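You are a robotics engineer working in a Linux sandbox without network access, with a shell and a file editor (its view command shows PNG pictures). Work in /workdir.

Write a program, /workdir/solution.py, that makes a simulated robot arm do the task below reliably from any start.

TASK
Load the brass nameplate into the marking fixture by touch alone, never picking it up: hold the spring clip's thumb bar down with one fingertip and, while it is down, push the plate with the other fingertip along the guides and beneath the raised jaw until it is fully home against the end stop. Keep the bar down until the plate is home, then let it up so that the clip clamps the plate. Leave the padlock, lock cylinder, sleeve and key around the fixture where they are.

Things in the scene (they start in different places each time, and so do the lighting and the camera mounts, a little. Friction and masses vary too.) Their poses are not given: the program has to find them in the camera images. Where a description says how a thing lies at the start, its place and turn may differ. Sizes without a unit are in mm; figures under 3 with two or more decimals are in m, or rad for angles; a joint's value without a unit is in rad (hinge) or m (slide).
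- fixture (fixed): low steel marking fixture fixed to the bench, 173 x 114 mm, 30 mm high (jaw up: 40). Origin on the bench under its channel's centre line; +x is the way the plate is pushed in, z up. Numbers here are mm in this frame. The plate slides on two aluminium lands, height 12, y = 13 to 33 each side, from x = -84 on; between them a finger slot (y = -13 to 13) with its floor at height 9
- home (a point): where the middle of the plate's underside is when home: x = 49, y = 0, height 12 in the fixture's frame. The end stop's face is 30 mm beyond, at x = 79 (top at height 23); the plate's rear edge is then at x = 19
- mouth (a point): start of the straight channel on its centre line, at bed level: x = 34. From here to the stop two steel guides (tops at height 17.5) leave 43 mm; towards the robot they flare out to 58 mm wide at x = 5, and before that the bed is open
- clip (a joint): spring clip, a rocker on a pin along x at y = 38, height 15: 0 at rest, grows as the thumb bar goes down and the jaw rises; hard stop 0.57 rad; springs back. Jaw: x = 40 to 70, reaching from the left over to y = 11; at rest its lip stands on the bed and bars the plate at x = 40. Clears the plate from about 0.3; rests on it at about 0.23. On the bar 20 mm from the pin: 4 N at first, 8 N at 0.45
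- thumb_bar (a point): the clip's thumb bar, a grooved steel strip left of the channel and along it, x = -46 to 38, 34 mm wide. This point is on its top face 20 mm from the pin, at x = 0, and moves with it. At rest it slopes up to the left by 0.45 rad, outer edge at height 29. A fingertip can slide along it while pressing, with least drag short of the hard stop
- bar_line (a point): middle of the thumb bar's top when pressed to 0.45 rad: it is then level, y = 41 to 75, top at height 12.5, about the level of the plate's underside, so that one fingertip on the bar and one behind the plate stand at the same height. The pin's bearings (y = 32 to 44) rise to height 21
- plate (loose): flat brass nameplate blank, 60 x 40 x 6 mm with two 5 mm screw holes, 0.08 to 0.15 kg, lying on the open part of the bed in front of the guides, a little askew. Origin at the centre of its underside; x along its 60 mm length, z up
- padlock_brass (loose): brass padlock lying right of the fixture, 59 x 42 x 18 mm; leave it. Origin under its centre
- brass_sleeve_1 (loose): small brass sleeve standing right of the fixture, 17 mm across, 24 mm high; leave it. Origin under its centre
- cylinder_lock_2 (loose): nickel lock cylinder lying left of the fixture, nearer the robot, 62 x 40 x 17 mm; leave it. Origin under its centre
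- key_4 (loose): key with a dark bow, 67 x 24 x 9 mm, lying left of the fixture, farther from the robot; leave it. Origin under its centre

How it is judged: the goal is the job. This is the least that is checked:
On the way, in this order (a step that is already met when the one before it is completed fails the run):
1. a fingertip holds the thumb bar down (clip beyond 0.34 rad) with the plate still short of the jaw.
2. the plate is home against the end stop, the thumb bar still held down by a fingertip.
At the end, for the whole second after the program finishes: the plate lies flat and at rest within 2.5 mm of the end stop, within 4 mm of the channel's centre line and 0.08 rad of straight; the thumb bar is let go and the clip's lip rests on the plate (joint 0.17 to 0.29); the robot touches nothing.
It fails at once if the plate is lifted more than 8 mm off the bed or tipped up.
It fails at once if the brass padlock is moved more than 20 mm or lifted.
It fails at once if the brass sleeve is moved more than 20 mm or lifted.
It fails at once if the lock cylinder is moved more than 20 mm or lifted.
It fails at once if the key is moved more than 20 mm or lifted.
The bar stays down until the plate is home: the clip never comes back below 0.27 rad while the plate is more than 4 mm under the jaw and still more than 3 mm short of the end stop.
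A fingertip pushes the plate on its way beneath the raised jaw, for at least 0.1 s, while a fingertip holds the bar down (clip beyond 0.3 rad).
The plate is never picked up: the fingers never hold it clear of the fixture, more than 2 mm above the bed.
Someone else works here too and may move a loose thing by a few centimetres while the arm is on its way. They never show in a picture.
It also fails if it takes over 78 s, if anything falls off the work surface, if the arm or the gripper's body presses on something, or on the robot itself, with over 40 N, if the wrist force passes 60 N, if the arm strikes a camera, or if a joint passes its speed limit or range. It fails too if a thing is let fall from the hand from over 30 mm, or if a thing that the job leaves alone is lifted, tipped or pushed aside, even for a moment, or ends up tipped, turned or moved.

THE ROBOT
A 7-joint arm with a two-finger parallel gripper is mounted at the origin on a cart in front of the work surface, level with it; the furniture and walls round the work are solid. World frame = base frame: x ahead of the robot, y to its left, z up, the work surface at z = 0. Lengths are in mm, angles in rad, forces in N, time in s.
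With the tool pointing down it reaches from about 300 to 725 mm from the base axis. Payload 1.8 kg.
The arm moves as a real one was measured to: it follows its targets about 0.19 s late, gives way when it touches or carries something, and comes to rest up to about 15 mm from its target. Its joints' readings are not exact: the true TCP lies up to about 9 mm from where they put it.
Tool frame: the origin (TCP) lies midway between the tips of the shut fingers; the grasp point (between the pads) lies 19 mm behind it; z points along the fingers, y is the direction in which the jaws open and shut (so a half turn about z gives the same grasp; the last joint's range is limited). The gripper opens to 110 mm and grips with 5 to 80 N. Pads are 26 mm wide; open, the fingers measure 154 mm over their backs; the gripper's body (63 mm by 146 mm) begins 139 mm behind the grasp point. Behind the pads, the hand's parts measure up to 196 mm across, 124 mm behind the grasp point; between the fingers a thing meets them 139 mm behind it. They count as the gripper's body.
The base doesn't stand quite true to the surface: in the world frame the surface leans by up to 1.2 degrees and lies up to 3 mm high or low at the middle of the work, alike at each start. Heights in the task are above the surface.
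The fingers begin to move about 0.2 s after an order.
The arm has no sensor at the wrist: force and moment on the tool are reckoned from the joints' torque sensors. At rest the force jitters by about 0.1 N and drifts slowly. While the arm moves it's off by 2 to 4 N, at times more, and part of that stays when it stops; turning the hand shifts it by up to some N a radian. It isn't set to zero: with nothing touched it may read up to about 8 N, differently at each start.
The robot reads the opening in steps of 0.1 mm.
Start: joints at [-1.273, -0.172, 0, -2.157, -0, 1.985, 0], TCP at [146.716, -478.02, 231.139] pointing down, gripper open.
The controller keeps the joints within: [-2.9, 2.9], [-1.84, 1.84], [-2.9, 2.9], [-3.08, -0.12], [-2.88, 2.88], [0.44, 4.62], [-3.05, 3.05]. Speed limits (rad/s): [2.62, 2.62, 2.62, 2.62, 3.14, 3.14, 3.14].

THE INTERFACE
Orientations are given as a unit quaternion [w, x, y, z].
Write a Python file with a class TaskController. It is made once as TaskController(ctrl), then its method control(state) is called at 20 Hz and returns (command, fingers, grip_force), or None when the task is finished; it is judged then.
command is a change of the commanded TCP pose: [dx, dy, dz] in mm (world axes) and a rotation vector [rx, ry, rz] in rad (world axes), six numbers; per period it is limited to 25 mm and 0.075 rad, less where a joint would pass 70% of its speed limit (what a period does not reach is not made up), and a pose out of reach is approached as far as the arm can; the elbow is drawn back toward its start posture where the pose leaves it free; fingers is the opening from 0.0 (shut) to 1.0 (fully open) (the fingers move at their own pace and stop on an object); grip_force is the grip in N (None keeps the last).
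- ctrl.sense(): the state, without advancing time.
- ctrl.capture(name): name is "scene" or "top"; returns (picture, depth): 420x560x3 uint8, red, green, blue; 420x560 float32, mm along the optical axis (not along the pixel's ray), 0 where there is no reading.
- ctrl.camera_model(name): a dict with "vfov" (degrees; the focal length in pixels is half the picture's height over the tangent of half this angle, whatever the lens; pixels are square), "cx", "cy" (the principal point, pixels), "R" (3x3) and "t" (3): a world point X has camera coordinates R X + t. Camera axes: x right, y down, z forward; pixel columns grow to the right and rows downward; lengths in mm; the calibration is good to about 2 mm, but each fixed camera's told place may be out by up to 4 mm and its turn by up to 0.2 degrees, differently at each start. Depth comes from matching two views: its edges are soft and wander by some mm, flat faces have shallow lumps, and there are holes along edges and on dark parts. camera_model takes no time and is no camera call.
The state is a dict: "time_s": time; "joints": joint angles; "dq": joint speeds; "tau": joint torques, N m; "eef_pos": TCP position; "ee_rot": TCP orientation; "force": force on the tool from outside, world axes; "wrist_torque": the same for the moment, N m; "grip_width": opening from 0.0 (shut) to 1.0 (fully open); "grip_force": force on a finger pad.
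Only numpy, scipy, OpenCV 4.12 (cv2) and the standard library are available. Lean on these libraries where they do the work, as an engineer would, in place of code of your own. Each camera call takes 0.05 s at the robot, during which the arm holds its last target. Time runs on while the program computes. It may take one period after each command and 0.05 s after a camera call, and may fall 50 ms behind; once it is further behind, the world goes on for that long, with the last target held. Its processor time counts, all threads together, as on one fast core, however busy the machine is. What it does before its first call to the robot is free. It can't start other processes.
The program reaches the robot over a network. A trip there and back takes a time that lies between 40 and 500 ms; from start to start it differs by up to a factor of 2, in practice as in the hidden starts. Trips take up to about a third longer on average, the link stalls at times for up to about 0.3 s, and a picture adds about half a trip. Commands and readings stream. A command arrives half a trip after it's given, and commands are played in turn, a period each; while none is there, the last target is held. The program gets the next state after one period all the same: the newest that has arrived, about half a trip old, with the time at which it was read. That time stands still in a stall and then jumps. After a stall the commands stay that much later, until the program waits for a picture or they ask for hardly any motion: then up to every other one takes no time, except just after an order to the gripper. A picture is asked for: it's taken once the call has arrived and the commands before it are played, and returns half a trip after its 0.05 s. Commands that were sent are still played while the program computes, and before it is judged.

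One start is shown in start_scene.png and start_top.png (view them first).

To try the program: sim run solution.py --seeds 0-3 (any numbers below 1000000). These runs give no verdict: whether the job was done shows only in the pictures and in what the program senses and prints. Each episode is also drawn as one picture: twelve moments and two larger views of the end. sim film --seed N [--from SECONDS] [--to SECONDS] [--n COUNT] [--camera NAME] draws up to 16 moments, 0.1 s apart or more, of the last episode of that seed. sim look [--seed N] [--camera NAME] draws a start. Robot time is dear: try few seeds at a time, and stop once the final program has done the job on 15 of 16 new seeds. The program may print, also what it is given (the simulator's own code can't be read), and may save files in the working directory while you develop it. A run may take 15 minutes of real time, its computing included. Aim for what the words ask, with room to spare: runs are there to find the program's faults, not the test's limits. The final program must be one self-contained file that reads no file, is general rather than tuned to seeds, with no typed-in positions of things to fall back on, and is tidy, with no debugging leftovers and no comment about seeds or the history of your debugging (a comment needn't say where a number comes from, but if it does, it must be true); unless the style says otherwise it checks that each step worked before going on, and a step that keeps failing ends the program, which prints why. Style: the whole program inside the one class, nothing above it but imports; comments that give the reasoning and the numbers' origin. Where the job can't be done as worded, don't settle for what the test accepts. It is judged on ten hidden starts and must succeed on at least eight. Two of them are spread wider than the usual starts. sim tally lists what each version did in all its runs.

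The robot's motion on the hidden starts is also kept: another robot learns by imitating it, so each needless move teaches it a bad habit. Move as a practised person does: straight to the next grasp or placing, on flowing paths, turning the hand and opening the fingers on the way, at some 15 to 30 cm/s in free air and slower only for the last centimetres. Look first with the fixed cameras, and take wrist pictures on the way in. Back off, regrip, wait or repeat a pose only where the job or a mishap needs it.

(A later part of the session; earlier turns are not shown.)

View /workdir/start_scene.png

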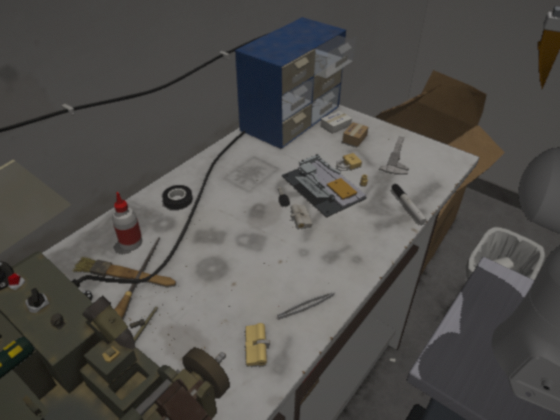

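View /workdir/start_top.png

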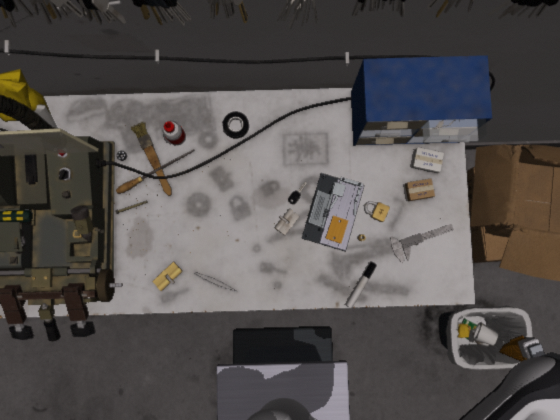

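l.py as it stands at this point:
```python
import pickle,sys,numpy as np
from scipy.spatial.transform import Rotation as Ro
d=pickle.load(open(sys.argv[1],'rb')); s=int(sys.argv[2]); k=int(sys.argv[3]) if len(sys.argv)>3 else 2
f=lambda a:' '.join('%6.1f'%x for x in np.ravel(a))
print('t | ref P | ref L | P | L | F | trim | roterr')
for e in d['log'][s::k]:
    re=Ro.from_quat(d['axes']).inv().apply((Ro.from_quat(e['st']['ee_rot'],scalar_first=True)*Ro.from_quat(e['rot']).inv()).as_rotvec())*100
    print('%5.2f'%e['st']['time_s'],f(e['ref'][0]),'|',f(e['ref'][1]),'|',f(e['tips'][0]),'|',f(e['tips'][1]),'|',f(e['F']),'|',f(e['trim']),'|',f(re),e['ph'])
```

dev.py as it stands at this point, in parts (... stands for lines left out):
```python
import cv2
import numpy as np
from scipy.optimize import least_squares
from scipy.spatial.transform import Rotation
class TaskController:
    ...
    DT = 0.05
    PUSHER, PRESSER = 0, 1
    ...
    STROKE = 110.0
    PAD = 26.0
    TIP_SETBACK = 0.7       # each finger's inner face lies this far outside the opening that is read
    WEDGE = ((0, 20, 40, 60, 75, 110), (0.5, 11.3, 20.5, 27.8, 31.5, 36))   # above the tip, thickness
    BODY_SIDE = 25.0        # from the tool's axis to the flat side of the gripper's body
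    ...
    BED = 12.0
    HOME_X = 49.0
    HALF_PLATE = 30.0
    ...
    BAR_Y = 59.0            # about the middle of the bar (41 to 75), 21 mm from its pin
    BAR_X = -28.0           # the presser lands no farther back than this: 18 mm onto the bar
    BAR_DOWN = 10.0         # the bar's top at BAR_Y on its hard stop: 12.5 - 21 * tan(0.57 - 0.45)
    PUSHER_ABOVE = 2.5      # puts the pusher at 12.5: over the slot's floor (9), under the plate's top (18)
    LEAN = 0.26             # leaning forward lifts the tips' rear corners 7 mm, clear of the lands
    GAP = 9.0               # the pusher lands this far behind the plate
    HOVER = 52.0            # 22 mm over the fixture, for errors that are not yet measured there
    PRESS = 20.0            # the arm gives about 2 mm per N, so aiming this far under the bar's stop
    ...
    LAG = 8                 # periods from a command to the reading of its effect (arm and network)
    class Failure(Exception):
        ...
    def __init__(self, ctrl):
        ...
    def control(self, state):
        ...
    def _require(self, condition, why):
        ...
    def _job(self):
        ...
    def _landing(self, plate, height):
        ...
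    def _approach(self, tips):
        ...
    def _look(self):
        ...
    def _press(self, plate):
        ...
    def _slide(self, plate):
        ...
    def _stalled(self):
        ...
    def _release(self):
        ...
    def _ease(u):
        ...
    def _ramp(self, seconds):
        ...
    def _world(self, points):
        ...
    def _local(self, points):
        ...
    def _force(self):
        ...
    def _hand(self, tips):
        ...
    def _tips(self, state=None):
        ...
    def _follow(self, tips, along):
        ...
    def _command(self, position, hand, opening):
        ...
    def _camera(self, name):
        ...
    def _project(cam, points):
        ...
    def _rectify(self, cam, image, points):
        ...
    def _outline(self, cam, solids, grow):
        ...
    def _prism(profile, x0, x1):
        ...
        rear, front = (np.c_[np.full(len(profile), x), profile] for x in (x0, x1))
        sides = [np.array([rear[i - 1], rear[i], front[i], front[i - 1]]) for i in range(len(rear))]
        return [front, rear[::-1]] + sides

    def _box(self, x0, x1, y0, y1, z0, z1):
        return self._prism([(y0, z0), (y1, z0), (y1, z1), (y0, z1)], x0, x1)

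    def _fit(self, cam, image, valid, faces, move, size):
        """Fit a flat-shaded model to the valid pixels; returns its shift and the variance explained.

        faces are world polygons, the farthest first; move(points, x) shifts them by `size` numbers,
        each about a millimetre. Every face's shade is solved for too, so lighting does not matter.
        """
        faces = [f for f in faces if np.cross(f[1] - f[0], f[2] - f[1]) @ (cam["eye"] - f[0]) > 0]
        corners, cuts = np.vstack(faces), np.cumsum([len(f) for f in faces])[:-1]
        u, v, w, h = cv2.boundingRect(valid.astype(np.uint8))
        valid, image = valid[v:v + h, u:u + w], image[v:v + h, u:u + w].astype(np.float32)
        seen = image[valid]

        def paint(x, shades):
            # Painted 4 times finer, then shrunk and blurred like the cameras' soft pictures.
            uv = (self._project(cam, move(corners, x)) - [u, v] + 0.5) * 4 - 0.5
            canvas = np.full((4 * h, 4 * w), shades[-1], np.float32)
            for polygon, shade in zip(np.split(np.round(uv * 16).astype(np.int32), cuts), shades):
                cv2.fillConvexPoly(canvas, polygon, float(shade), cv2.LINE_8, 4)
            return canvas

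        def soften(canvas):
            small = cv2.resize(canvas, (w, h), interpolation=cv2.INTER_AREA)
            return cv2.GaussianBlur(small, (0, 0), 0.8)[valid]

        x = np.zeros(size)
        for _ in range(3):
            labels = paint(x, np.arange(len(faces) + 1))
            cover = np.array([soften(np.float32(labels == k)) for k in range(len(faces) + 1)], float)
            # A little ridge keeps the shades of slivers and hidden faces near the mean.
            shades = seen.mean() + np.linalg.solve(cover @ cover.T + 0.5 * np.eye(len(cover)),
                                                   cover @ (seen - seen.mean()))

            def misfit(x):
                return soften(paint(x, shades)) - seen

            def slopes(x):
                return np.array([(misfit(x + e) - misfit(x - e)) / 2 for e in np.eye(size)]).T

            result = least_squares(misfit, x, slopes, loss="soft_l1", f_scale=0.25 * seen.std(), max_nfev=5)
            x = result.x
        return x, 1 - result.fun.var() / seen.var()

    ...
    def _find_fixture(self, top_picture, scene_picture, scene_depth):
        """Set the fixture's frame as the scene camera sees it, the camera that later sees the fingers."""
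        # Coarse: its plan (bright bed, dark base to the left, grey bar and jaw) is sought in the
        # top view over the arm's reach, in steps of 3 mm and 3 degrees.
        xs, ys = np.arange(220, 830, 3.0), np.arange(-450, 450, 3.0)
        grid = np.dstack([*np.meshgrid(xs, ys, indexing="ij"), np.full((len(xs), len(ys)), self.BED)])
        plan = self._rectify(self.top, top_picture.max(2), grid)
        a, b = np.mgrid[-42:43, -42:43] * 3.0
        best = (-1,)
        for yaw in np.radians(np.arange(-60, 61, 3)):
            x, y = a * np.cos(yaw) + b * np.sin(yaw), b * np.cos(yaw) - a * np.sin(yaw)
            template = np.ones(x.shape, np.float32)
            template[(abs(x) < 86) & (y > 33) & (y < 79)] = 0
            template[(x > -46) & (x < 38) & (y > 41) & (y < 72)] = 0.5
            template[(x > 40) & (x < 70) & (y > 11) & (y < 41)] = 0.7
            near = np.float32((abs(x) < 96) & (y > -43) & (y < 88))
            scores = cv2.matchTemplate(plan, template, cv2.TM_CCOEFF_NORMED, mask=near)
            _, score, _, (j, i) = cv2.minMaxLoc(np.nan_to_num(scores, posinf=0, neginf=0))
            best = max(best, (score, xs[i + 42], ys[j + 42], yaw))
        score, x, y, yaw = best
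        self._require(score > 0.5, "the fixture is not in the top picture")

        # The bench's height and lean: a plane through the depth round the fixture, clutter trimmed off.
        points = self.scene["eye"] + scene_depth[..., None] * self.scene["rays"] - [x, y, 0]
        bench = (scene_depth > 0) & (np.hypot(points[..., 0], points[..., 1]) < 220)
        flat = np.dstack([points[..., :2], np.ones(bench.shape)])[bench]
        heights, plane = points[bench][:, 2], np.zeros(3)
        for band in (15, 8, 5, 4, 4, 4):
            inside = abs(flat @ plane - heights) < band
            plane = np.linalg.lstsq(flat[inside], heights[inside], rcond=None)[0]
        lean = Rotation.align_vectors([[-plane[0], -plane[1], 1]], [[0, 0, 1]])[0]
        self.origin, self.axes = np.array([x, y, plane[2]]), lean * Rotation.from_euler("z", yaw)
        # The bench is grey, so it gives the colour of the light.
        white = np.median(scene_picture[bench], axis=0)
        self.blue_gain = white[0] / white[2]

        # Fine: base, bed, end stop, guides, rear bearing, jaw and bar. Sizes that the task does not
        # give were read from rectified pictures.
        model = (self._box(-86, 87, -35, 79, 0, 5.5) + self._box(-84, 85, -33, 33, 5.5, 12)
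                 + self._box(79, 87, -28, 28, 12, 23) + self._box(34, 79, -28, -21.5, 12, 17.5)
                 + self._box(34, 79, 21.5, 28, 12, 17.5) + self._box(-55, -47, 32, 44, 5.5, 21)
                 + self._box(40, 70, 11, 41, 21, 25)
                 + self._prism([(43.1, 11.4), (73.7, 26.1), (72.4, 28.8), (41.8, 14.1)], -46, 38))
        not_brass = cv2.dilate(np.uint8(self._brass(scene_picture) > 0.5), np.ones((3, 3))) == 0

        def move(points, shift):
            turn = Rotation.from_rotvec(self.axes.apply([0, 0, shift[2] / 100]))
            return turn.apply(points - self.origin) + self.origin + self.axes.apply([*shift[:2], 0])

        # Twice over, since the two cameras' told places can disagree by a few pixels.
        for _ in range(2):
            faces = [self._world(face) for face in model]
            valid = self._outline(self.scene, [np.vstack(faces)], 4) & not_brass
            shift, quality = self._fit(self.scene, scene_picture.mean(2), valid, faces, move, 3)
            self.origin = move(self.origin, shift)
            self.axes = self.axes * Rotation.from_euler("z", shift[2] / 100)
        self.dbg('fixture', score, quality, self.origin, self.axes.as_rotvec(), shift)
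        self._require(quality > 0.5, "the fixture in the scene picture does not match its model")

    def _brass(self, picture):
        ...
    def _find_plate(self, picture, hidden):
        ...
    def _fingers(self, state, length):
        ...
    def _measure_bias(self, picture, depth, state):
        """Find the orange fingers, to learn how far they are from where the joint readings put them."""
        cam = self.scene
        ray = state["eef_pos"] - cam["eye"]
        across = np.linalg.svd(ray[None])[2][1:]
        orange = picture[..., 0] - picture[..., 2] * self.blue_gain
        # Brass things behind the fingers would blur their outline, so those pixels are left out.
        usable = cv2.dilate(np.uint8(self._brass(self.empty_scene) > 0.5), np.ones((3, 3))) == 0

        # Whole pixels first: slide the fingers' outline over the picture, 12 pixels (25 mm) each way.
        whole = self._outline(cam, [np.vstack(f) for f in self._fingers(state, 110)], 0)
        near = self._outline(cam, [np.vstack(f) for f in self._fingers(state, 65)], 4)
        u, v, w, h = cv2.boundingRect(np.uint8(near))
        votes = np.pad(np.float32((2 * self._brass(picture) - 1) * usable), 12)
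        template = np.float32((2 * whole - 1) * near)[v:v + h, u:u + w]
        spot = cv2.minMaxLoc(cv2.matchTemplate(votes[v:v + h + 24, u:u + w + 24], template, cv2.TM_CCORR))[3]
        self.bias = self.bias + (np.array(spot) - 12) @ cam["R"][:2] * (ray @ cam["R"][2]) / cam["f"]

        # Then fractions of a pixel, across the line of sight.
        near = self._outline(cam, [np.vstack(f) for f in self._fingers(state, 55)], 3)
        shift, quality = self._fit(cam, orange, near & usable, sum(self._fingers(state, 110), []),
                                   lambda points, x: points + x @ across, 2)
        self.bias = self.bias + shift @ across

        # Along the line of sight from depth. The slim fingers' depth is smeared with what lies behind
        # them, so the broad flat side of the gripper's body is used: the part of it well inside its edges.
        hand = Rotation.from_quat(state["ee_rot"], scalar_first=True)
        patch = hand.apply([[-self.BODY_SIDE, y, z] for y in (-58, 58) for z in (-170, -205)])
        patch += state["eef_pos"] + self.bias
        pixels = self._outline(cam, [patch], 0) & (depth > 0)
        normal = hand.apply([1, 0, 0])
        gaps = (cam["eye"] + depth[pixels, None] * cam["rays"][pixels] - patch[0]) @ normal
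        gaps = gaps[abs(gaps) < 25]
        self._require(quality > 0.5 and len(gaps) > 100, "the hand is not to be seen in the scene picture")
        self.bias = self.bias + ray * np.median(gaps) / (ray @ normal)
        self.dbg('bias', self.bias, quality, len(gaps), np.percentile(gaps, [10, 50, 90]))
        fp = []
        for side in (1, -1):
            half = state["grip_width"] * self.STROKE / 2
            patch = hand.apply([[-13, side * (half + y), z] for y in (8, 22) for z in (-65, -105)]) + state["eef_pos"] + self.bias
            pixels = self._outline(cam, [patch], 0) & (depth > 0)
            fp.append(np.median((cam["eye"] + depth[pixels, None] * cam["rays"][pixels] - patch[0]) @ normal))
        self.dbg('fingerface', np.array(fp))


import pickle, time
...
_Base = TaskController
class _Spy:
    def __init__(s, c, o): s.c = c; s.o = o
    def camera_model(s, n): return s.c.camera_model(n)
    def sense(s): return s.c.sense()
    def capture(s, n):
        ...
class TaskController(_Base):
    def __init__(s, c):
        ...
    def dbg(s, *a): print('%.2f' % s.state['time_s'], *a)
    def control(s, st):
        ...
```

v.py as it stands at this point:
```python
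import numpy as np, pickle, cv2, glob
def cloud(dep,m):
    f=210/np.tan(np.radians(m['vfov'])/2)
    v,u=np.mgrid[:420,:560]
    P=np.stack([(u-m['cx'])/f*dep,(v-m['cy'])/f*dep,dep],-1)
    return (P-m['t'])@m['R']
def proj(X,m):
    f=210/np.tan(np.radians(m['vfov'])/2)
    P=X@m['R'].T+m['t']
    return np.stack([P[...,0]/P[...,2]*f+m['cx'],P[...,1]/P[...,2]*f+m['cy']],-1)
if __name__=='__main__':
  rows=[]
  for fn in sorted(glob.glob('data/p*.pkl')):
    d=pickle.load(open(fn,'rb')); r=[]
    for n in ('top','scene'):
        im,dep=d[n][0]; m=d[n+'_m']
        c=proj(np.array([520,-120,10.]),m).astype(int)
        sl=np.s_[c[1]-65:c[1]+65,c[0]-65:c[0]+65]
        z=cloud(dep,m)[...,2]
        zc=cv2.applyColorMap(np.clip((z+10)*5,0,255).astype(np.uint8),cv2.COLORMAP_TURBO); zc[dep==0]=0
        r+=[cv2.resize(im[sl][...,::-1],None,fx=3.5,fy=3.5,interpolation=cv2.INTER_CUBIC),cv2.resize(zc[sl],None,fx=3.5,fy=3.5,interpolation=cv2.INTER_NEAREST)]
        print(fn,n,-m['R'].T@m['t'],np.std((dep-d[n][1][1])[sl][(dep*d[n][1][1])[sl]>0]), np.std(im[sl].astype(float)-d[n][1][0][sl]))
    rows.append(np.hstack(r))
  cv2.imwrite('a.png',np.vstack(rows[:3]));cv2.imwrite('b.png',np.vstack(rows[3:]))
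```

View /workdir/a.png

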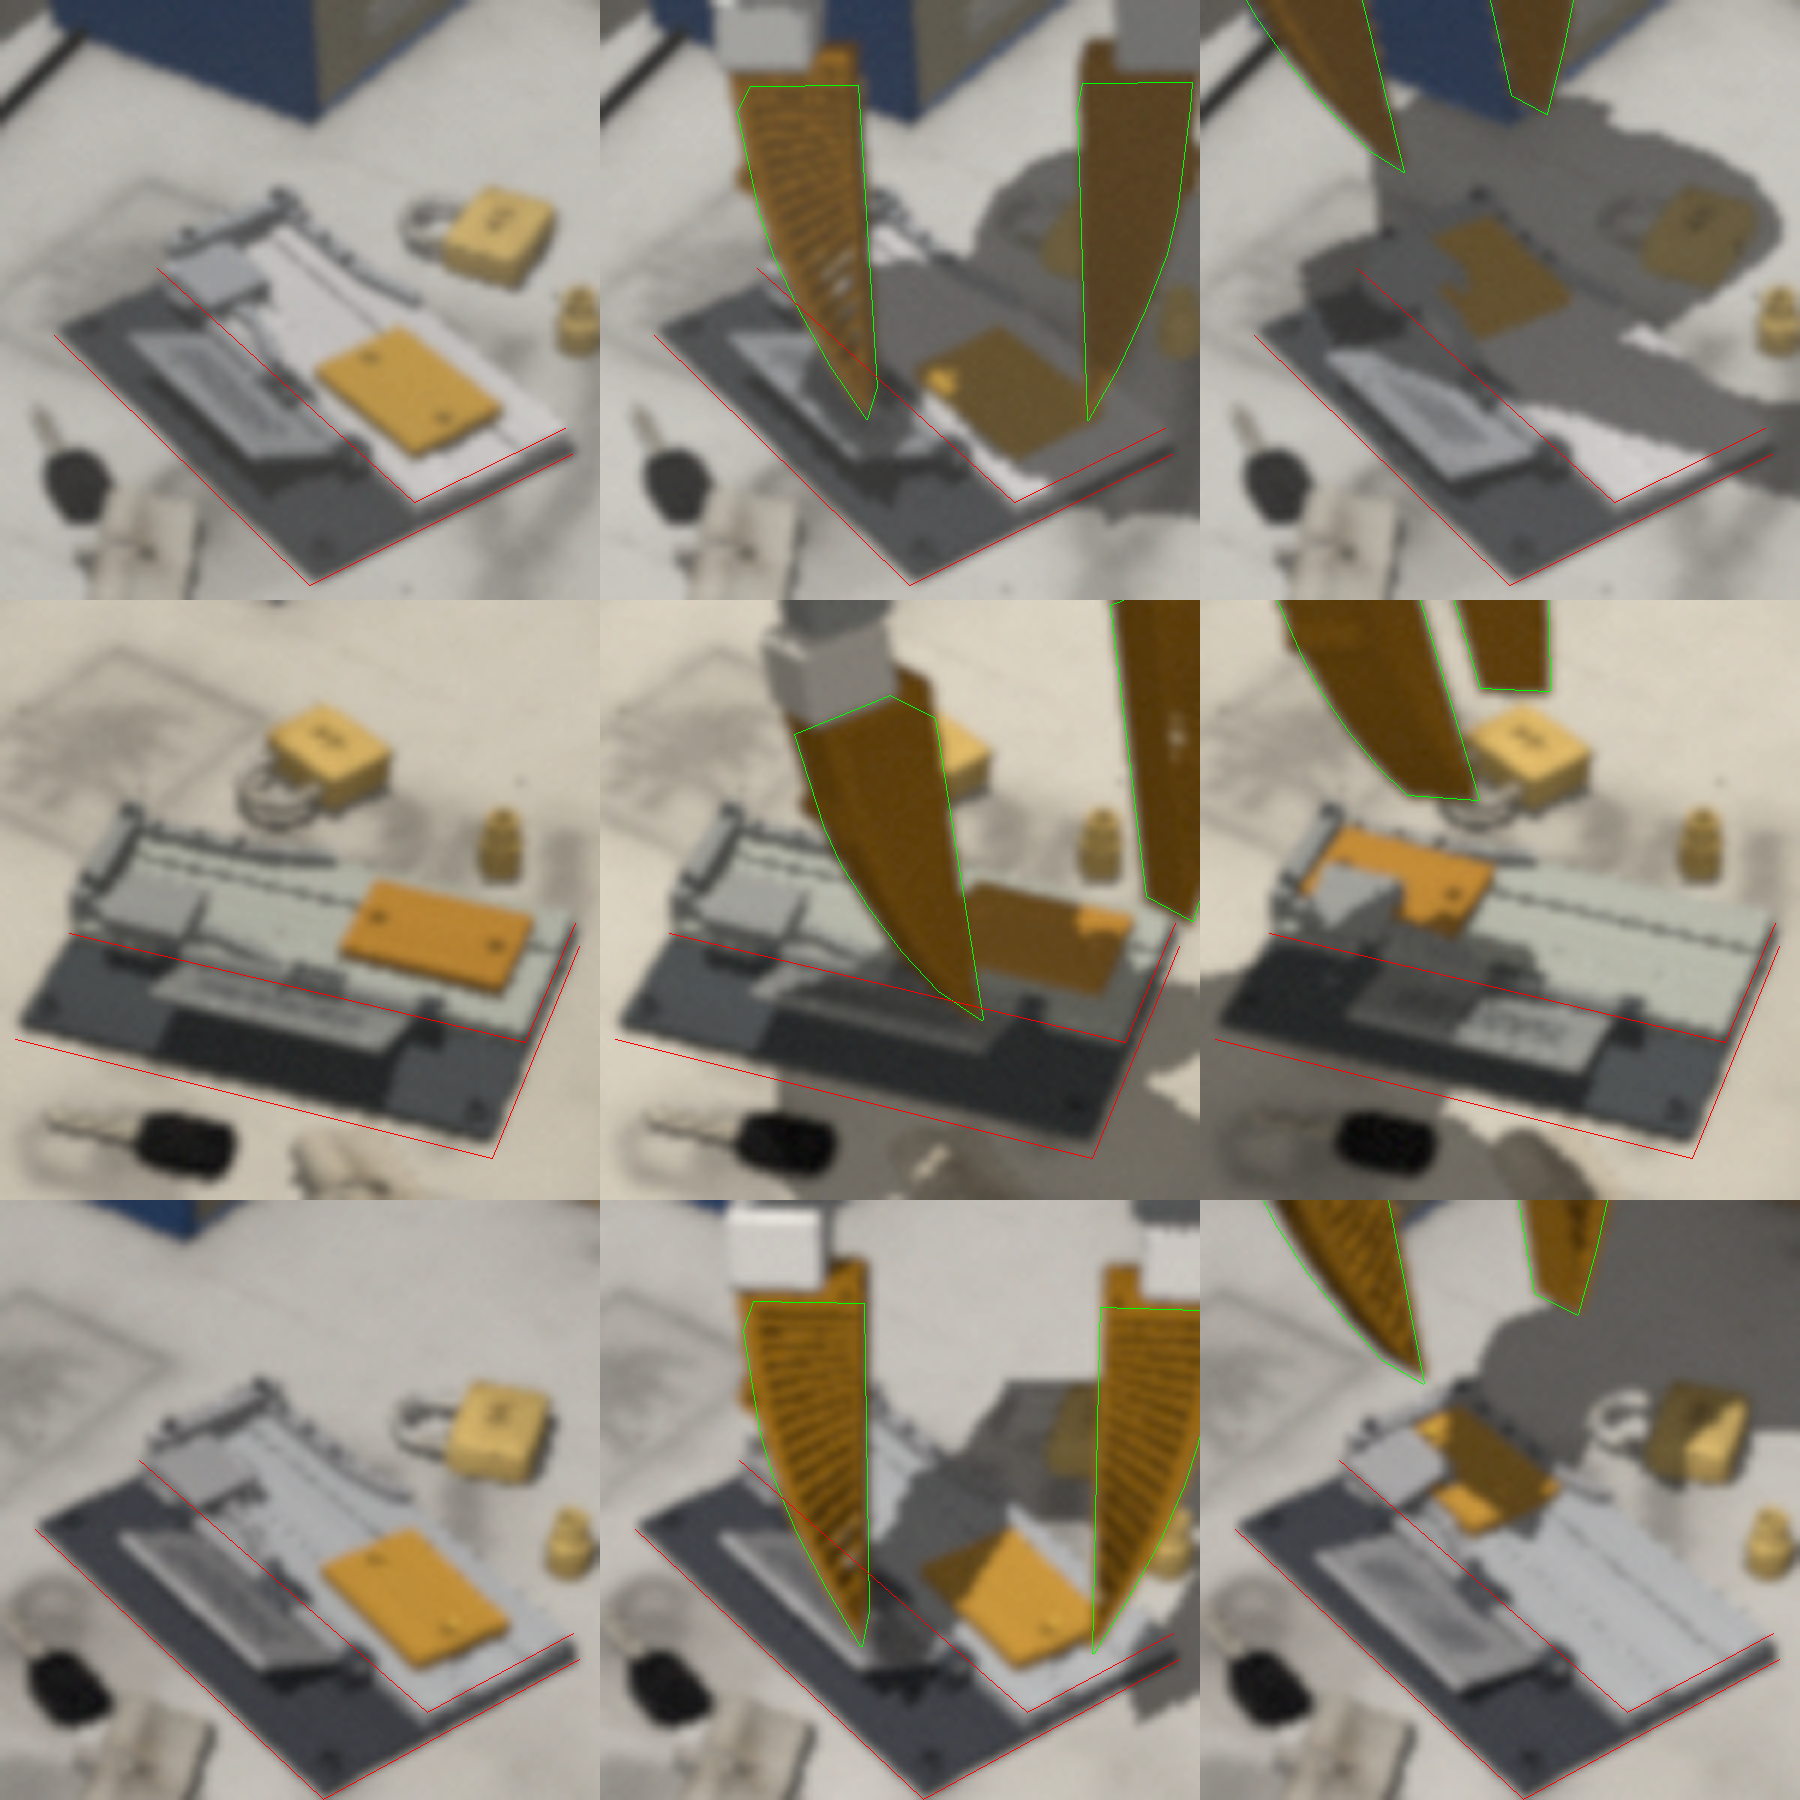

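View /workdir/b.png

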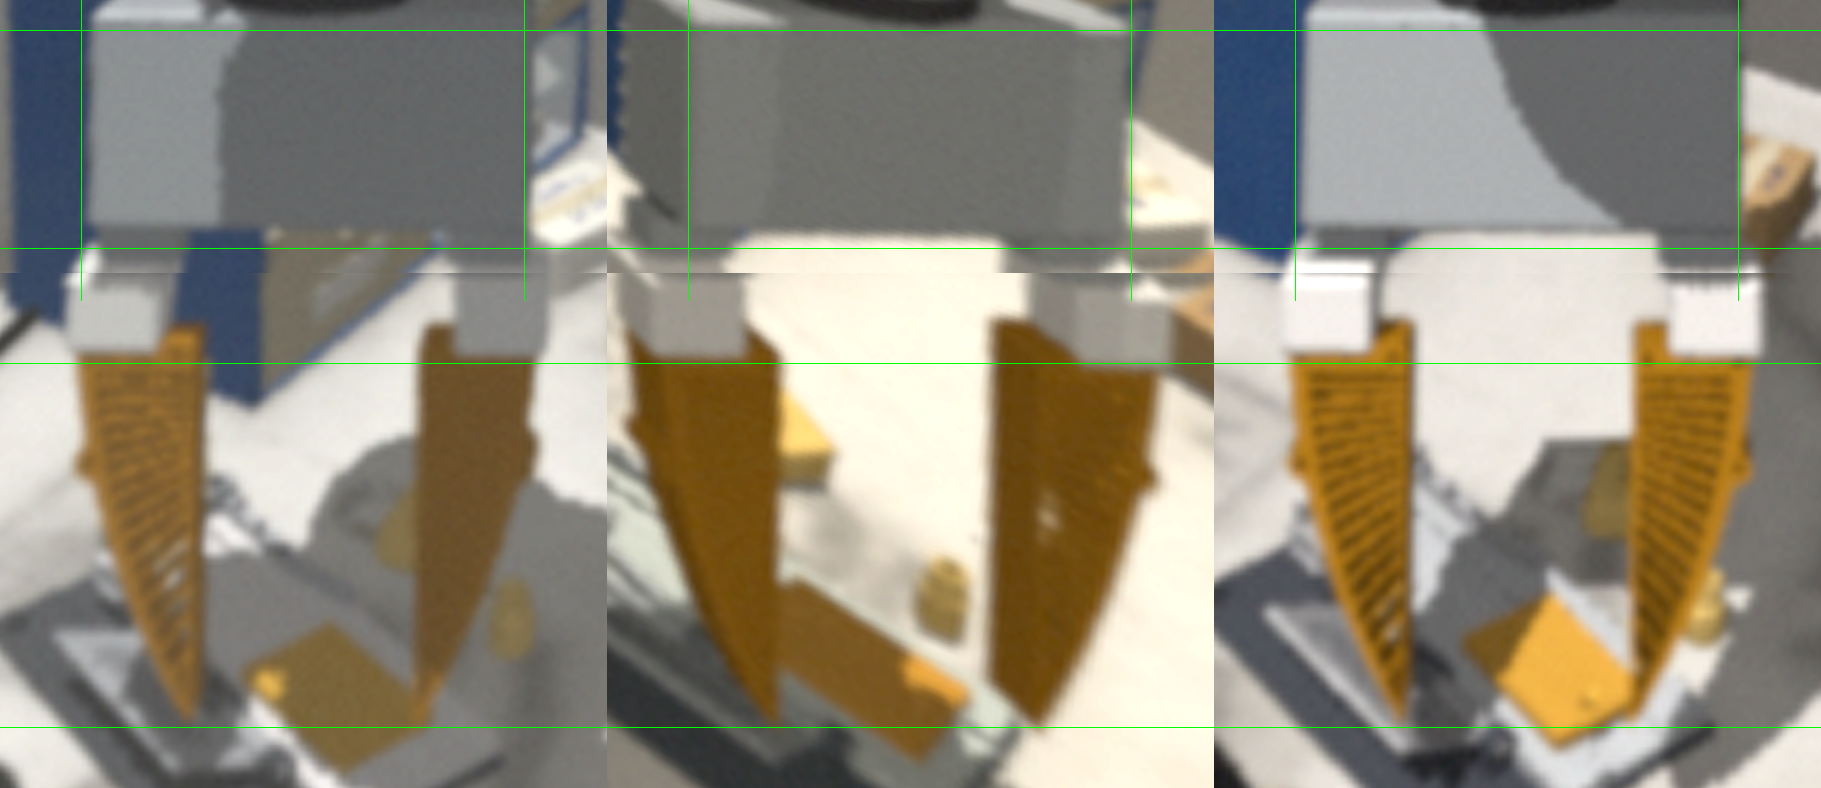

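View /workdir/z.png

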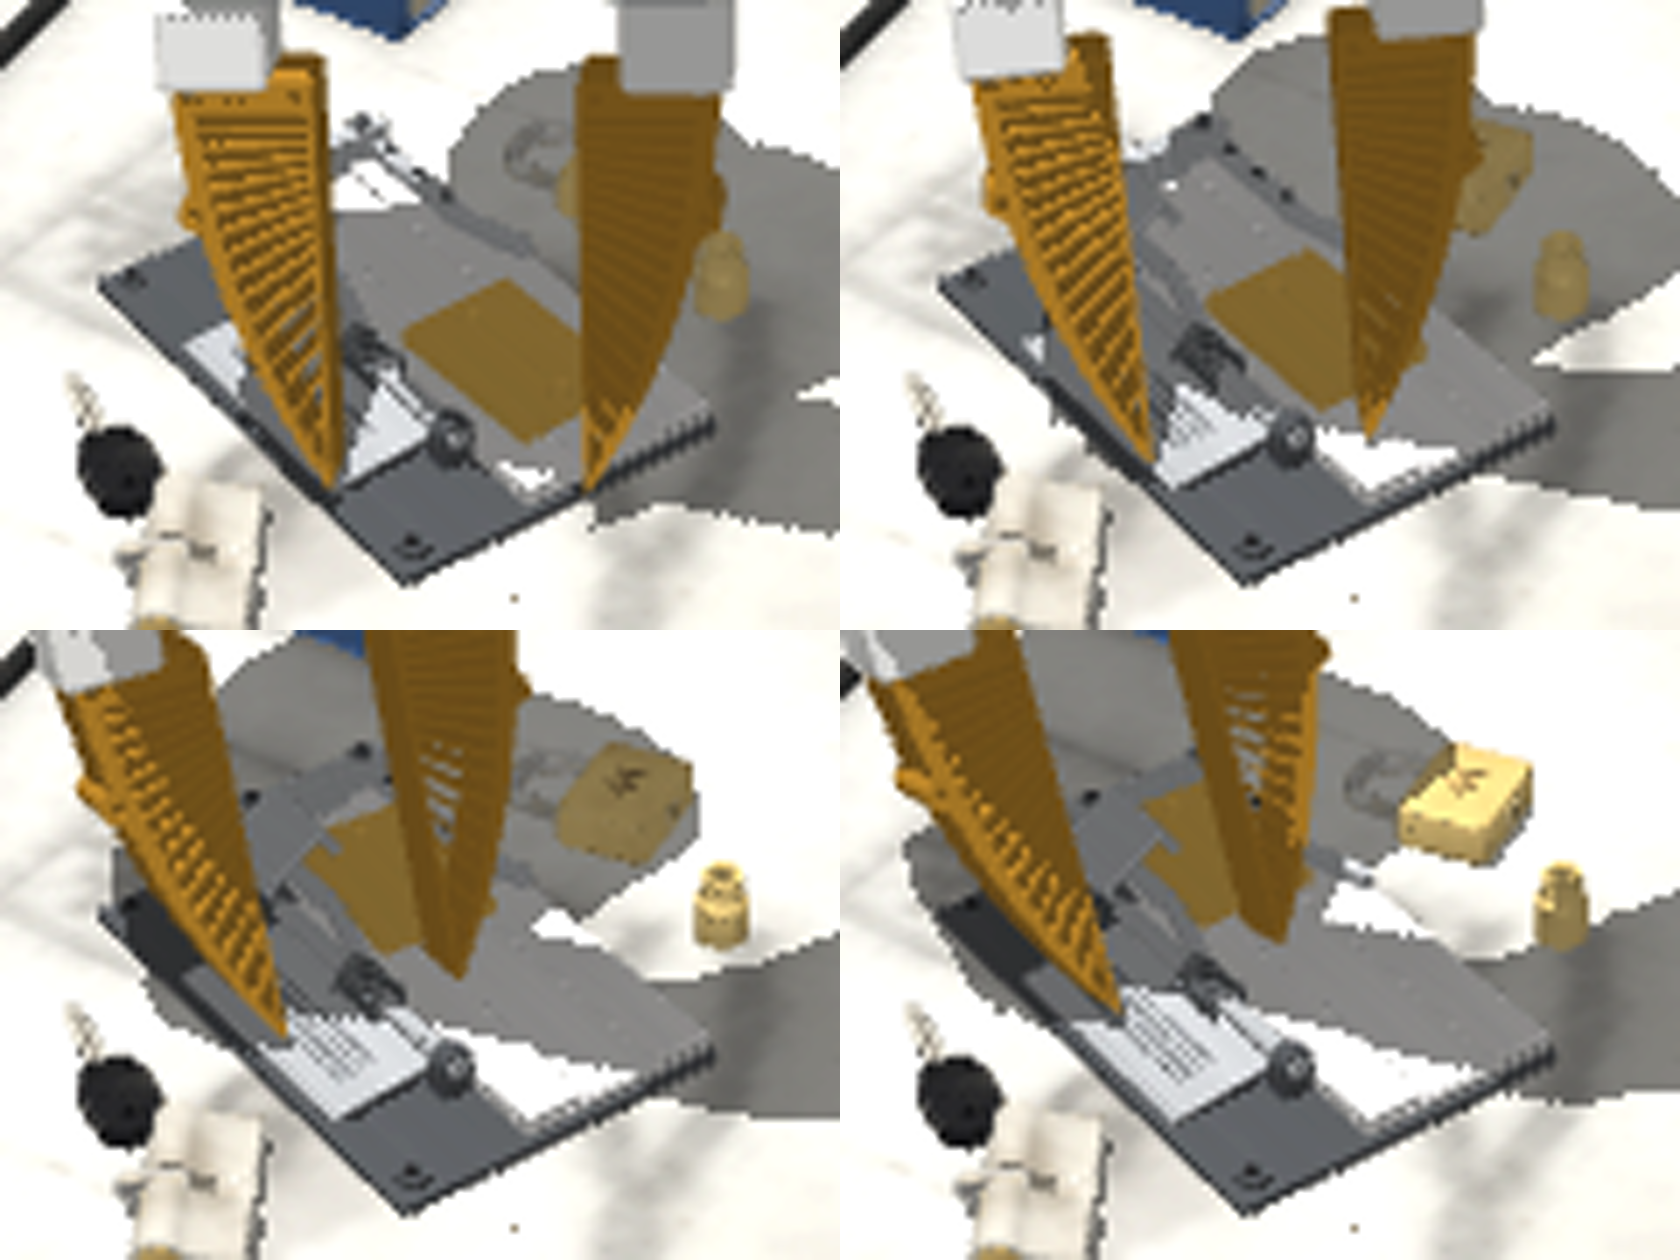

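```bash
cd /workdir; python3 l.py data/r34159.pkl 100 3 | cut -c1-150| head -42;  python3 l.py data/r78323.pkl 100 3 | cut -c1-150| head -40
python3 - <<'E'
s=open('vision.txt').read()
s=s.replace("def _fit(self, cam, image, valid, faces, move, size):","def _fit(self, cam, image, valid, faces, paints, move, size):")
s=s.replace("""each about a millimetre. Every face's shade is solved for too, so lighting does not matter.
""","""each about a millimetre. paints numbers each face's shade, from 1 (0 is the background); the
        shades are solved for too, so lighting does not matter.
""")
s=s.replace("""        faces = [f for f in faces if np.cross(f[1] - f[0], f[2] - f[1]) @ (cam["eye"] - f[0]) > 0]
""","""        shown = [np.cross(f[1] - f[0], f[2] - f[1]) @ (cam["eye"] - f[0]) > 0 for f in faces]
        faces = [f for f, show in zip(faces, shown) if show]
        used, paints = np.unique(np.array(paints)[shown], return_inverse=True)
""")
s=s.replace("paints numbers each face's shade, from 1 (0 is the background); the\n        shades are solved for too, so lighting does not matter.","Faces with the same number in paints share a shade; the shades and the\n        background's are solved for too, so lighting does not matter.")
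s=s.replace("cuts), shades):","cuts), shades[paints]):")
s=s.replace("np.arange(len(faces) + 1))","np.arange(len(used) + 1))").replace("range(len(faces) + 1)","range(len(used) + 1)")
s=s.replace("""        not_brass =""","""        # The base is black on every side; with a shade of its own, a side could pass for bench.
        paints = np.maximum(np.arange(len(model)), 5)
        not_brass =""")
s=s.replace("valid, faces, move, 3)","valid, faces, paints, move, 3)")
s=s.replace("""        shift, quality = self._fit(cam, orange, near & usable, sum(self._fingers(state, 110), []),
""","""        faces = sum(self._fingers(state, 110), [])
        shift, quality = self._fit(cam, orange, near & usable, faces, range(len(faces)),
""")
s=s.replace("""        score, x, y, yaw = best
""","""        score, x, y, yaw = best
        x, y, yaw = np.array([x, y, yaw]) + getattr(self, 'pert', 0)
""")
open('vision.txt','w').write(s)
E
cat head.txt vision.txt wrap.txt > dev.py
cat > off3.py <<'E'
import pickle,glob,time,numpy as np,dev,cv2
class C:
    def __init__(s,t,sc): s.m=dict(top=t,scene=sc)
    def camera_model(s,n): return s.m[n]
for fn in sorted(glob.glob('data/p*.pkl')):
    d=pickle.load(open(fn,'rb')); c=dev.TaskController(C(d['top_m'],d['scene_m'])); c.state={'time_s':0}; c.dbg=lambda *a:None
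    o=[]
    for k,p in enumerate([(0,0,0),(8,0,.03),(-8,0,-.03),(0,8,0),(0,-8,0),(6,6,0),(-6,-6,0)]):
        c.pert=np.array(p); c._find_fixture(d['top'][k%2][0],*d['scene'][k%2]); o.append(np.r_[c.origin,c.axes.as_rotvec()[2]*100])
    o=np.array(o); print(fn,np.median(o,0),abs(o-np.median(o,0)).max(0),c._find_plate(d['scene'][0][0],np.zeros((420,560),bool)))
E
python3 off3.py
```

```text
t | ref P | ref L | P | L | F | trim | roterr
 6.27  -77.5   -6.6   -7.5 |  -27.7   59.0  -10.0 |  -80.9   -5.9    9.8 |  -31.9   59.9    6.7 |    0.0    2.0    3.0 |    4.5   -0.6   -0.8    4.1  
 6.43  -74.1   -6.6   -7.5 |  -25.8   59.0  -10.0 |  -81.1   -6.2    5.6 |  -31.9   59.6    2.6 |    0.3    1.9    6.3 |    4.5   -0.7   -0.9    4.1  
 6.54  -67.8   -6.6   -7.5 |  -22.1   59.0  -10.0 |  -81.1   -6.2    5.4 |  -31.8   59.6    2.5 |    0.1    1.6    7.1 |    4.5   -0.8   -1.0    4.1  
 6.73  -61.1   -6.6   -7.5 |  -18.2   59.0  -10.0 |  -81.0   -6.4    5.1 |  -31.8   59.6    2.6 |    0.2    1.6    6.9 |    4.5   -0.9   -1.0    4.1  
 6.88  -54.3   -6.6   -7.5 |  -14.3   59.0  -10.0 |  -79.8   -6.4    5.3 |  -31.6   59.7    2.8 |   -0.2    1.5    5.4 |    4.5   -0.9   -1.0    4.1  
 7.02  -47.6   -6.6   -7.5 |  -10.4   59.0  -10.0 |  -78.0   -6.1    4.8 |  -31.5   59.7    2.6 |   -2.2    0.2    8.3 |    4.5   -1.0   -1.0    4.1  
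 7.17  -40.8   -5.9   -7.5 |   -6.5   59.0  -10.0 |  -74.3   -5.4    5.6 |  -30.1   60.0    3.7 |   -4.5    0.1    5.8 |    4.5   -1.2   -0.9    4.1  
 7.30  -34.1   -4.5   -7.5 |   -2.6   59.0  -10.0 |  -69.7   -4.9    5.5 |  -27.8   60.3    3.8 |   -6.5   -0.5    6.9 |    4.5   -1.5   -0.7    4.1  
 7.47  -27.3   -2.7   -7.5 |    1.3   59.0  -10.0 |  -66.2   -4.6    5.4 |  -27.5   60.3    3.7 |   -7.7    0.2    6.9 |    4.5   -2.0   -0.5    4.1  
 7.62  -20.6   -1.3   -7.5 |    5.2   59.0  -10.0 |  -61.4   -4.2    5.5 |  -25.2   60.5    3.7 |   -6.3    0.8    6.5 |    4.5   -2.3   -0.3    4.1  
 7.78  -13.8   -0.5   -7.5 |    9.1   59.0  -10.0 |  -53.8   -2.9    5.6 |  -20.7   60.7    3.7 |   -5.0    0.1    8.1 |    4.5   -2.5   -0.2    4.1  
 7.92   -7.1   -0.5   -7.5 |   13.0   59.0  -10.0 |  -47.2   -1.6    5.7 |  -16.8   60.7    3.7 |   -6.3   -0.4    6.7 |    4.5   -2.7   -0.1    4.1  
 8.07   -0.3   -0.5   -7.5 |   16.9   59.0  -10.0 |  -41.3   -0.2    5.8 |  -14.1   60.4    3.7 |   -6.5    1.1    7.9 |    4.5   -2.8    0.0    4.1  
 8.23    6.4   -0.5   -7.5 |   20.8   59.0  -10.0 |  -38.1    0.8    5.9 |  -13.9   60.2    3.6 |   -7.1    2.1    7.0 |    4.5   -3.1    0.1    4.1  
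 8.38   13.2   -0.5   -7.5 |   24.7   59.0  -10.0 |  -34.6    1.2    6.0 |  -13.3   60.4    3.6 |   -8.7    1.5    7.8 |    4.5   -3.4    0.1    4.1  
 8.51   19.9   -0.5   -7.5 |   28.6   59.0  -10.0 |  -29.5    1.3    6.0 |  -10.5   60.3    3.6 |   -7.9    1.8    7.4 |    4.5   -3.8    0.2    4.1  
 8.65   26.1   -0.5   -7.5 |   32.1   59.0  -10.0 |  -20.3    1.3    6.0 |   -4.0   60.2    3.8 |   -6.8    1.8    6.6 |    4.5   -4.3    0.2    4.1  
 8.82   31.0   -0.5   -7.5 |   35.0   59.0  -10.0 |   -8.5    1.2    6.0 |    4.5   60.1    4.0 |   -7.0    2.5    7.2 |    4.5   -4.6    0.3    4.1  
 8.98   35.1   -0.5   -7.5 |   39.1   59.0  -10.0 |   -1.4    1.2    6.1 |    8.6   60.2    4.1 |   -7.2    3.6    6.0 |    4.5   -5.0    0.4    4.1  
 9.12   38.9   -0.5   -7.5 |   42.9   59.0  -10.0 |    0.3    1.0    6.1 |    8.3   60.1    4.1 |   -8.4    2.1    7.1 |    4.5   -5.4    0.5    4.1  
 9.27   42.6   -0.5   -7.5 |   46.6   59.0  -10.0 |    2.0    0.7    6.1 |    8.2   60.0    4.2 |   -8.8    3.6    6.9 |    4.5   -5.7    0.7    4.1  
 9.43   46.4   -0.5   -7.5 |   50.4   59.0  -10.0 |    2.8    0.4    6.2 |    8.5   59.8    4.1 |  -10.1    4.1    6.8 |    4.5   -5.9    0.8    4.1  
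 9.56   50.1   -0.5   -7.5 |   54.1   59.0  -10.0 |    3.2    0.2    6.2 |    8.7   59.7    4.1 |  -10.3    4.1    7.6 |    4.5   -6.1    0.9    4.1  
 9.71   53.9   -0.5   -7.5 |   57.9   59.0  -10.0 |    3.9   -0.0    6.2 |    9.3   59.6    4.0 |  -10.5    4.6    8.1 |    4.5   -6.2    0.9    4.1  
 9.86   57.6   -0.5   -7.5 |   61.6   59.0  -10.0 |    7.8   -1.2    6.4 |   13.0   58.5    4.0 |  -10.6    3.3    6.4 |    4.5   -6.2    0.9    4.1  
10.03   61.4   -0.5   -7.5 |   65.4   59.0  -10.0 |   20.0   -2.5    7.3 |   24.7   57.3    4.7 |   -4.2    2.6    4.3 |    4.5   -5.8    0.9    4.1  
10.18   65.1   -0.5   -7.5 |   69.1   59.0  -10.0 |   21.8   -2.8    7.1 |   26.4   56.9    4.4 |   -8.6    3.2    6.6 |    4.5   -5.3    0.9    4.1  
10.32   68.9   -0.5   -7.5 |   72.9   59.0  -10.0 |   21.8   -2.9    7.1 |   26.4   56.8    4.3 |   -9.8    3.5    7.2 |    4.5   -4.8    0.8    4.1  
10.46   72.6   -0.5   -7.5 |   76.6   59.0  -10.0 |   21.9   -3.0    7.1 |   26.4   56.7    4.2 |  -10.2    3.7    7.7 |    4.5   -4.2    0.7    4.1  
10.61   68.9   -0.5   -7.5 |   72.9   59.0  -10.0 |   22.0   -3.0    7.1 |   26.4   56.6    4.1 |  -10.7    4.0    7.2 |    4.5   -3.7    0.6    4.1  
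10.77   48.9   -0.5   -7.5 |   52.9   59.0  -10.0 |   22.1   -3.1    7.2 |   26.5   56.5    4.1 |  -12.3    3.6    7.2 |    4.5   -3.1    0.5    4.1  
10.93   24.7   -0.5   -7.1 |   28.7   59.0   -9.6 |   22.2   -3.2    7.1 |   26.5   56.4    4.0 |  -12.6    3.7    7.6 |    4.5   -2.5    0.4    4.1  
11.07    8.8   -0.5   -1.4 |   12.8   59.0   -3.9 |   21.8   -3.3    7.0 |   26.2   56.3    3.8 |  -10.4    4.6    9.7 |    4.5   -1.9    0.2    4.1  
11.22    7.5   -0.5    9.7 |   11.5   59.0    7.2 |   21.0   -3.1    6.8 |   25.5   56.3    3.8 |   -4.6    4.0   10.5 |    4.5   -1.3    0.1    4.1  
11.38    7.5   -0.5   24.9 |   11.5   59.0   22.4 |   20.4   -2.9    6.9 |   24.7   56.6    4.0 |    1.8    4.2    7.5 |    4.5   -0.8   -0.0    4.1  
11.53    7.5   -0.5   42.6 |   11.5   59.0   40.1 |   20.1   -2.3    7.9 |   24.3   57.2    5.1 |    4.8    3.1    2.6 |    4.5   -0.3   -0.1    4.1  
11.66    7.5   -0.5   61.2 |   11.5   59.0   58.7 |   20.3   -1.7   13.0 |   24.3   57.8   10.3 |    3.7    3.0    0.6 |    4.5   -0.0   -0.1    4.1  
11.82    7.5   -0.5   79.4 |   11.5   59.0   76.9 |   21.9   -3.6   23.2 |   25.9   55.9   20.3 |    1.7    2.3   -3.5 |    4.5    0.5   -0.2    4.1  
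11.98    7.5   -0.5   95.6 |   11.5   59.0   93.1 |   22.0   -6.3   34.9 |   25.9   53.2   31.8 |    3.0    1.9   -3.5 |    4.5    1.6   -0.3    4.1  
12.11    7.5   -0.5  108.2 |   11.5   59.0  105.7 |   19.9   -6.4   48.3 |   23.8   53.1   45.2 |    2.9    2.2   -3.9 |    4.5    2.9   -0.4    4.1  
12.28    7.5   -0.5  115.9 |   11.5   59.0  113.4 |   18.0   -5.8   69.9 |   22.0   53.7   66.9 |    2.6    2.7   -2.5 |    4.5    4.1   -0.5    4.1  
t | ref P | ref L | P | L | F | trim | roterr
 6.12  -78.1    0.6   -7.5 |  -28.0   59.0  -10.0 |  -76.5    2.4   10.7 |  -26.9   61.5    8.0 |   -1.1    1.1    2.5 |    5.9   -3.5   -1.8    5.1  
 6.28  -76.9    0.6   -7.5 |  -27.3   59.0  -10.0 |  -76.3    2.2    6.6 |  -26.8   61.3    3.8 |    0.2    0.4    2.1 |    5.9   -3.9   -1.9    5.1  
 6.45  -72.4    0.6   -7.5 |  -24.7   59.0  -10.0 |  -76.2    1.7    4.1 |  -26.8   60.8    1.2 |   -0.6    1.1    4.7 |    5.9   -4.2   -2.0    5.1  
 6.59  -65.7    0.6   -7.5 |  -20.9   59.0  -10.0 |  -76.0    1.7    4.0 |  -26.8   60.9    1.1 |   -1.2    0.9    5.3 |    5.9   -4.4   -2.0    5.1  
 6.74  -59.0    0.6   -7.5 |  -17.0   59.0  -10.0 |  -75.1    1.6    4.1 |  -26.6   60.8    1.3 |   -1.3    1.5    4.1 |    5.9   -4.7   -2.1    5.1  
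 6.89  -52.2    0.6   -7.5 |  -13.1   59.0  -10.0 |  -72.9    1.8    3.9 |  -26.1   61.0    1.5 |   -2.8    1.5    4.2 |    5.9   -4.9   -2.1    5.1  
 7.03  -45.5    0.5   -7.5 |   -9.2   59.0  -10.0 |  -70.3    2.4    3.3 |  -25.7   61.2    1.3 |   -6.2    0.0    6.3 |    5.9   -5.3   -2.0    5.1  
 7.19  -38.7    0.0   -7.5 |   -5.3   59.0  -10.0 |  -67.2    2.9    3.2 |  -25.3   61.3    1.4 |   -7.9    0.1    6.1 |    5.9   -5.8   -1.9    5.1  
 7.31  -32.0   -0.8   -7.5 |   -1.4   59.0  -10.0 |  -64.9    3.0    3.2 |  -25.1   61.2    1.4 |   -8.4   -0.1    5.3 |    5.9   -6.3   -1.7    5.1  
 7.49  -25.2   -1.7   -7.5 |    2.5   59.0  -10.0 |  -60.7    3.0    3.4 |  -24.5   61.2    1.3 |   -9.8    1.0    4.6 |    5.9   -6.9   -1.6    5.1  
 7.65  -18.5   -2.3   -7.5 |    6.4   59.0  -10.0 |  -56.8    2.6    3.5 |  -23.8   61.2    1.2 |   -9.9    0.2    4.1 |    5.9   -7.6   -1.6    5.1  
 7.76  -11.7   -2.5   -7.5 |   10.3   59.0  -10.0 |  -52.5    2.0    3.6 |  -21.6   61.3    1.2 |   -9.1    0.5    4.3 |    5.9   -8.2   -1.5    5.1  
 7.95   -5.0   -2.5   -7.5 |   14.2   59.0  -10.0 |  -42.6    0.8    3.6 |  -15.3   61.2    1.4 |   -8.5    0.1    5.1 |    5.9   -8.9   -1.5    5.1  
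 8.10    1.8   -2.5   -7.5 |   18.1   59.0  -10.0 |  -36.2   -0.1    3.6 |  -11.6   61.1    1.5 |   -8.6    1.3    5.6 |    5.9   -9.5   -1.4    5.1  
 8.24    8.5   -2.5   -7.5 |   22.0   59.0  -10.0 |  -31.6   -0.7    3.6 |   -9.6   60.9    1.5 |  -10.4    1.6    4.3 |    5.9   -9.9   -1.3    5.1  
 8.39   15.3   -2.5   -7.5 |   25.9   59.0  -10.0 |  -25.7   -1.1    3.7 |   -6.6   60.7    1.6 |   -8.7    1.5    4.7 |    5.9  -10.3   -1.2    5.1  
 8.54   22.0   -2.5   -7.5 |   29.8   59.0  -10.0 |  -17.7   -1.6    3.8 |   -1.4   60.3    1.8 |   -8.6    0.9    3.5 |    5.9  -10.6   -1.2    5.1  
 8.69   27.7   -2.5   -7.5 |   33.1   59.0  -10.0 |  -10.4   -2.0    3.9 |    3.1   59.9    1.9 |   -8.8    1.1    4.2 |    5.9  -10.7   -1.0    5.1  
 8.83   32.4   -2.5   -7.5 |   36.4   59.0  -10.0 |   -4.2   -2.3    3.9 |    6.6   59.6    2.0 |   -7.8    1.3    5.1 |    5.9  -10.8   -0.9    5.1  
 8.98   36.3   -2.5   -7.5 |   40.3   59.0  -10.0 |    2.2   -2.5    4.0 |   10.3   59.3    2.1 |   -8.0    2.5    4.4 |    5.9  -10.8   -0.8    5.1  
 9.14   40.0   -2.5   -7.5 |   44.0   59.0  -10.0 |    8.0   -2.6    4.1 |   13.6   59.1    2.1 |   -9.1    0.4    4.2 |    5.9  -10.8   -0.7    5.1  
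 9.28   43.8   -2.5   -7.5 |   47.8   59.0  -10.0 |   12.1   -2.7    4.2 |   16.7   59.0    2.2 |   -8.3    0.7    3.8 |    5.9  -10.7   -0.6    5.1  
 9.43   47.5   -2.5   -7.5 |   51.5   59.0  -10.0 |   16.3   -2.9    4.3 |   20.5   58.7    2.2 |   -9.3    1.2    4.9 |    5.9  -10.7   -0.5    5.1  
 9.59   51.3   -2.5   -7.5 |   55.3   59.0  -10.0 |   20.4   -3.2    4.5 |   24.6   58.4    2.2 |   -9.8    1.0    5.1 |    5.9  -10.6   -0.4    5.1  
 9.73   55.0   -2.5   -7.5 |   59.0   59.0  -10.0 |   20.9   -3.2    4.5 |   24.9   58.3    2.1 |  -11.1    1.5    5.7 |    5.9  -10.5   -0.4    5.1  
 9.88   58.8   -2.5   -7.5 |   62.8   59.0  -10.0 |   21.0   -3.2    4.6 |   25.0   58.3    2.0 |  -11.9    1.6    5.0 |    5.9  -10.3   -0.4    5.1  
10.05   62.5   -2.5   -7.5 |   66.5   59.0  -10.0 |   21.2   -3.3    4.8 |   25.1   58.2    2.0 |  -12.8    1.8    5.0 |    5.9  -10.1   -0.4    5.1  
10.17   53.6   -2.5   -7.5 |   57.6   59.0  -10.0 |   21.3   -3.3    4.8 |   25.2   58.1    1.9 |  -13.3    1.8    4.4 |    5.9  -10.0   -0.5    5.1  
10.34   33.9   -2.5   -7.5 |   37.9   59.0  -10.0 |   21.5   -3.4    4.9 |   25.3   58.0    1.8 |  -14.4    2.1    4.5 |    5.9   -9.8   -0.6    5.1  
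10.47   14.3   -2.5   -5.9 |   18.3   59.0   -8.4 |   21.6   -3.5    5.0 |   25.3   57.9    1.7 |  -15.2    1.9    4.2 |    5.9   -9.5   -0.8    5.1  
10.64    5.3   -2.5    1.8 |    9.3   59.0   -0.7 |   21.3   -3.4    4.7 |   25.0   58.0    1.4 |  -13.2    1.3    6.8 |    5.9   -9.3   -1.0    5.1  
10.78    5.3   -2.5   14.4 |    9.3   59.0   11.9 |   20.5   -3.5    4.8 |   24.2   58.0    1.4 |   -6.8    2.1    6.7 |    5.9   -9.1   -1.2    5.1  
10.93    5.3   -2.5   30.6 |    9.3   59.0   28.1 |   19.9   -3.4    5.0 |   23.5   58.2    1.8 |   -1.5    0.9    3.7 |    5.9   -8.9   -1.3    5.1  
11.07    5.3   -2.5   48.8 |    9.3   59.0   46.3 |   19.3   -3.3    6.4 |   22.9   58.3    3.5 |    1.4    2.6    1.2 |    5.9   -8.7   -1.5    5.1  
11.24    5.3   -2.5   67.4 |    9.3   59.0   64.9 |   19.8   -3.1   14.2 |   23.4   58.5   11.4 |   -1.8    2.3    0.2 |    5.9   -8.6   -1.5    5.1  
11.38    5.3   -2.5   85.1 |    9.3   59.0   82.6 |   21.0   -6.6   21.4 |   24.8   54.9   18.5 |   -0.7   -0.4   -5.2 |    5.9   -8.0   -1.6    5.1  
11.53    5.3   -2.5  100.3 |    9.3   59.0   97.8 |   21.8  -10.5   31.4 |   25.7   51.1   28.4 |    0.6   -0.2   -6.8 |    5.9   -6.4   -1.7    5.1  
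11.70    5.3   -2.5  111.4 |    9.3   59.0  108.9 |   19.3  -12.1   51.3 |   23.1   49.3   48.2 |    0.6   -1.2   -5.0 |    5.9   -4.4   -1.8    5.1  
11.82    5.3   -2.5  117.1 |    9.3   59.0  114.6 |   18.3  -12.4   68.1 |   22.1   49.0   64.9 |    0.4   -0.2   -4.7 |    5.9   -2.2   -2.0    5.1  
data/p42132.pkl [506.18 -66.54  -1.7    6.12] [0.21 0.33 0.04 0.04] [-45.    -1.    -0.07]
data/p59000.pkl [570.74 -79.32  -3.9  -34.71] [0.34 0.33 0.04 0.37] [-35.   3.   0.]
data/p62181.pkl [555.82  37.85   0.34 -28.98] [0.17 0.15 0.11 0.16] [-38.    -1.    -0.07]
data/p64234.pkl [511.17 -66.74  -5.73 -27.91] [0.66 0.51 0.21 0.31] [-38.     2.    -0.07]
data/p64375.pkl [552.22 -23.84   0.42 -15.06] [0.68 0.67 0.31 0.39] [-44.    -1.    -0.07]
data/p90342.pkl [545.78 -34.49  -6.47  31.52] [0.23 0.42 0.2  0.2 ] [-42.  -2.   0.]
```

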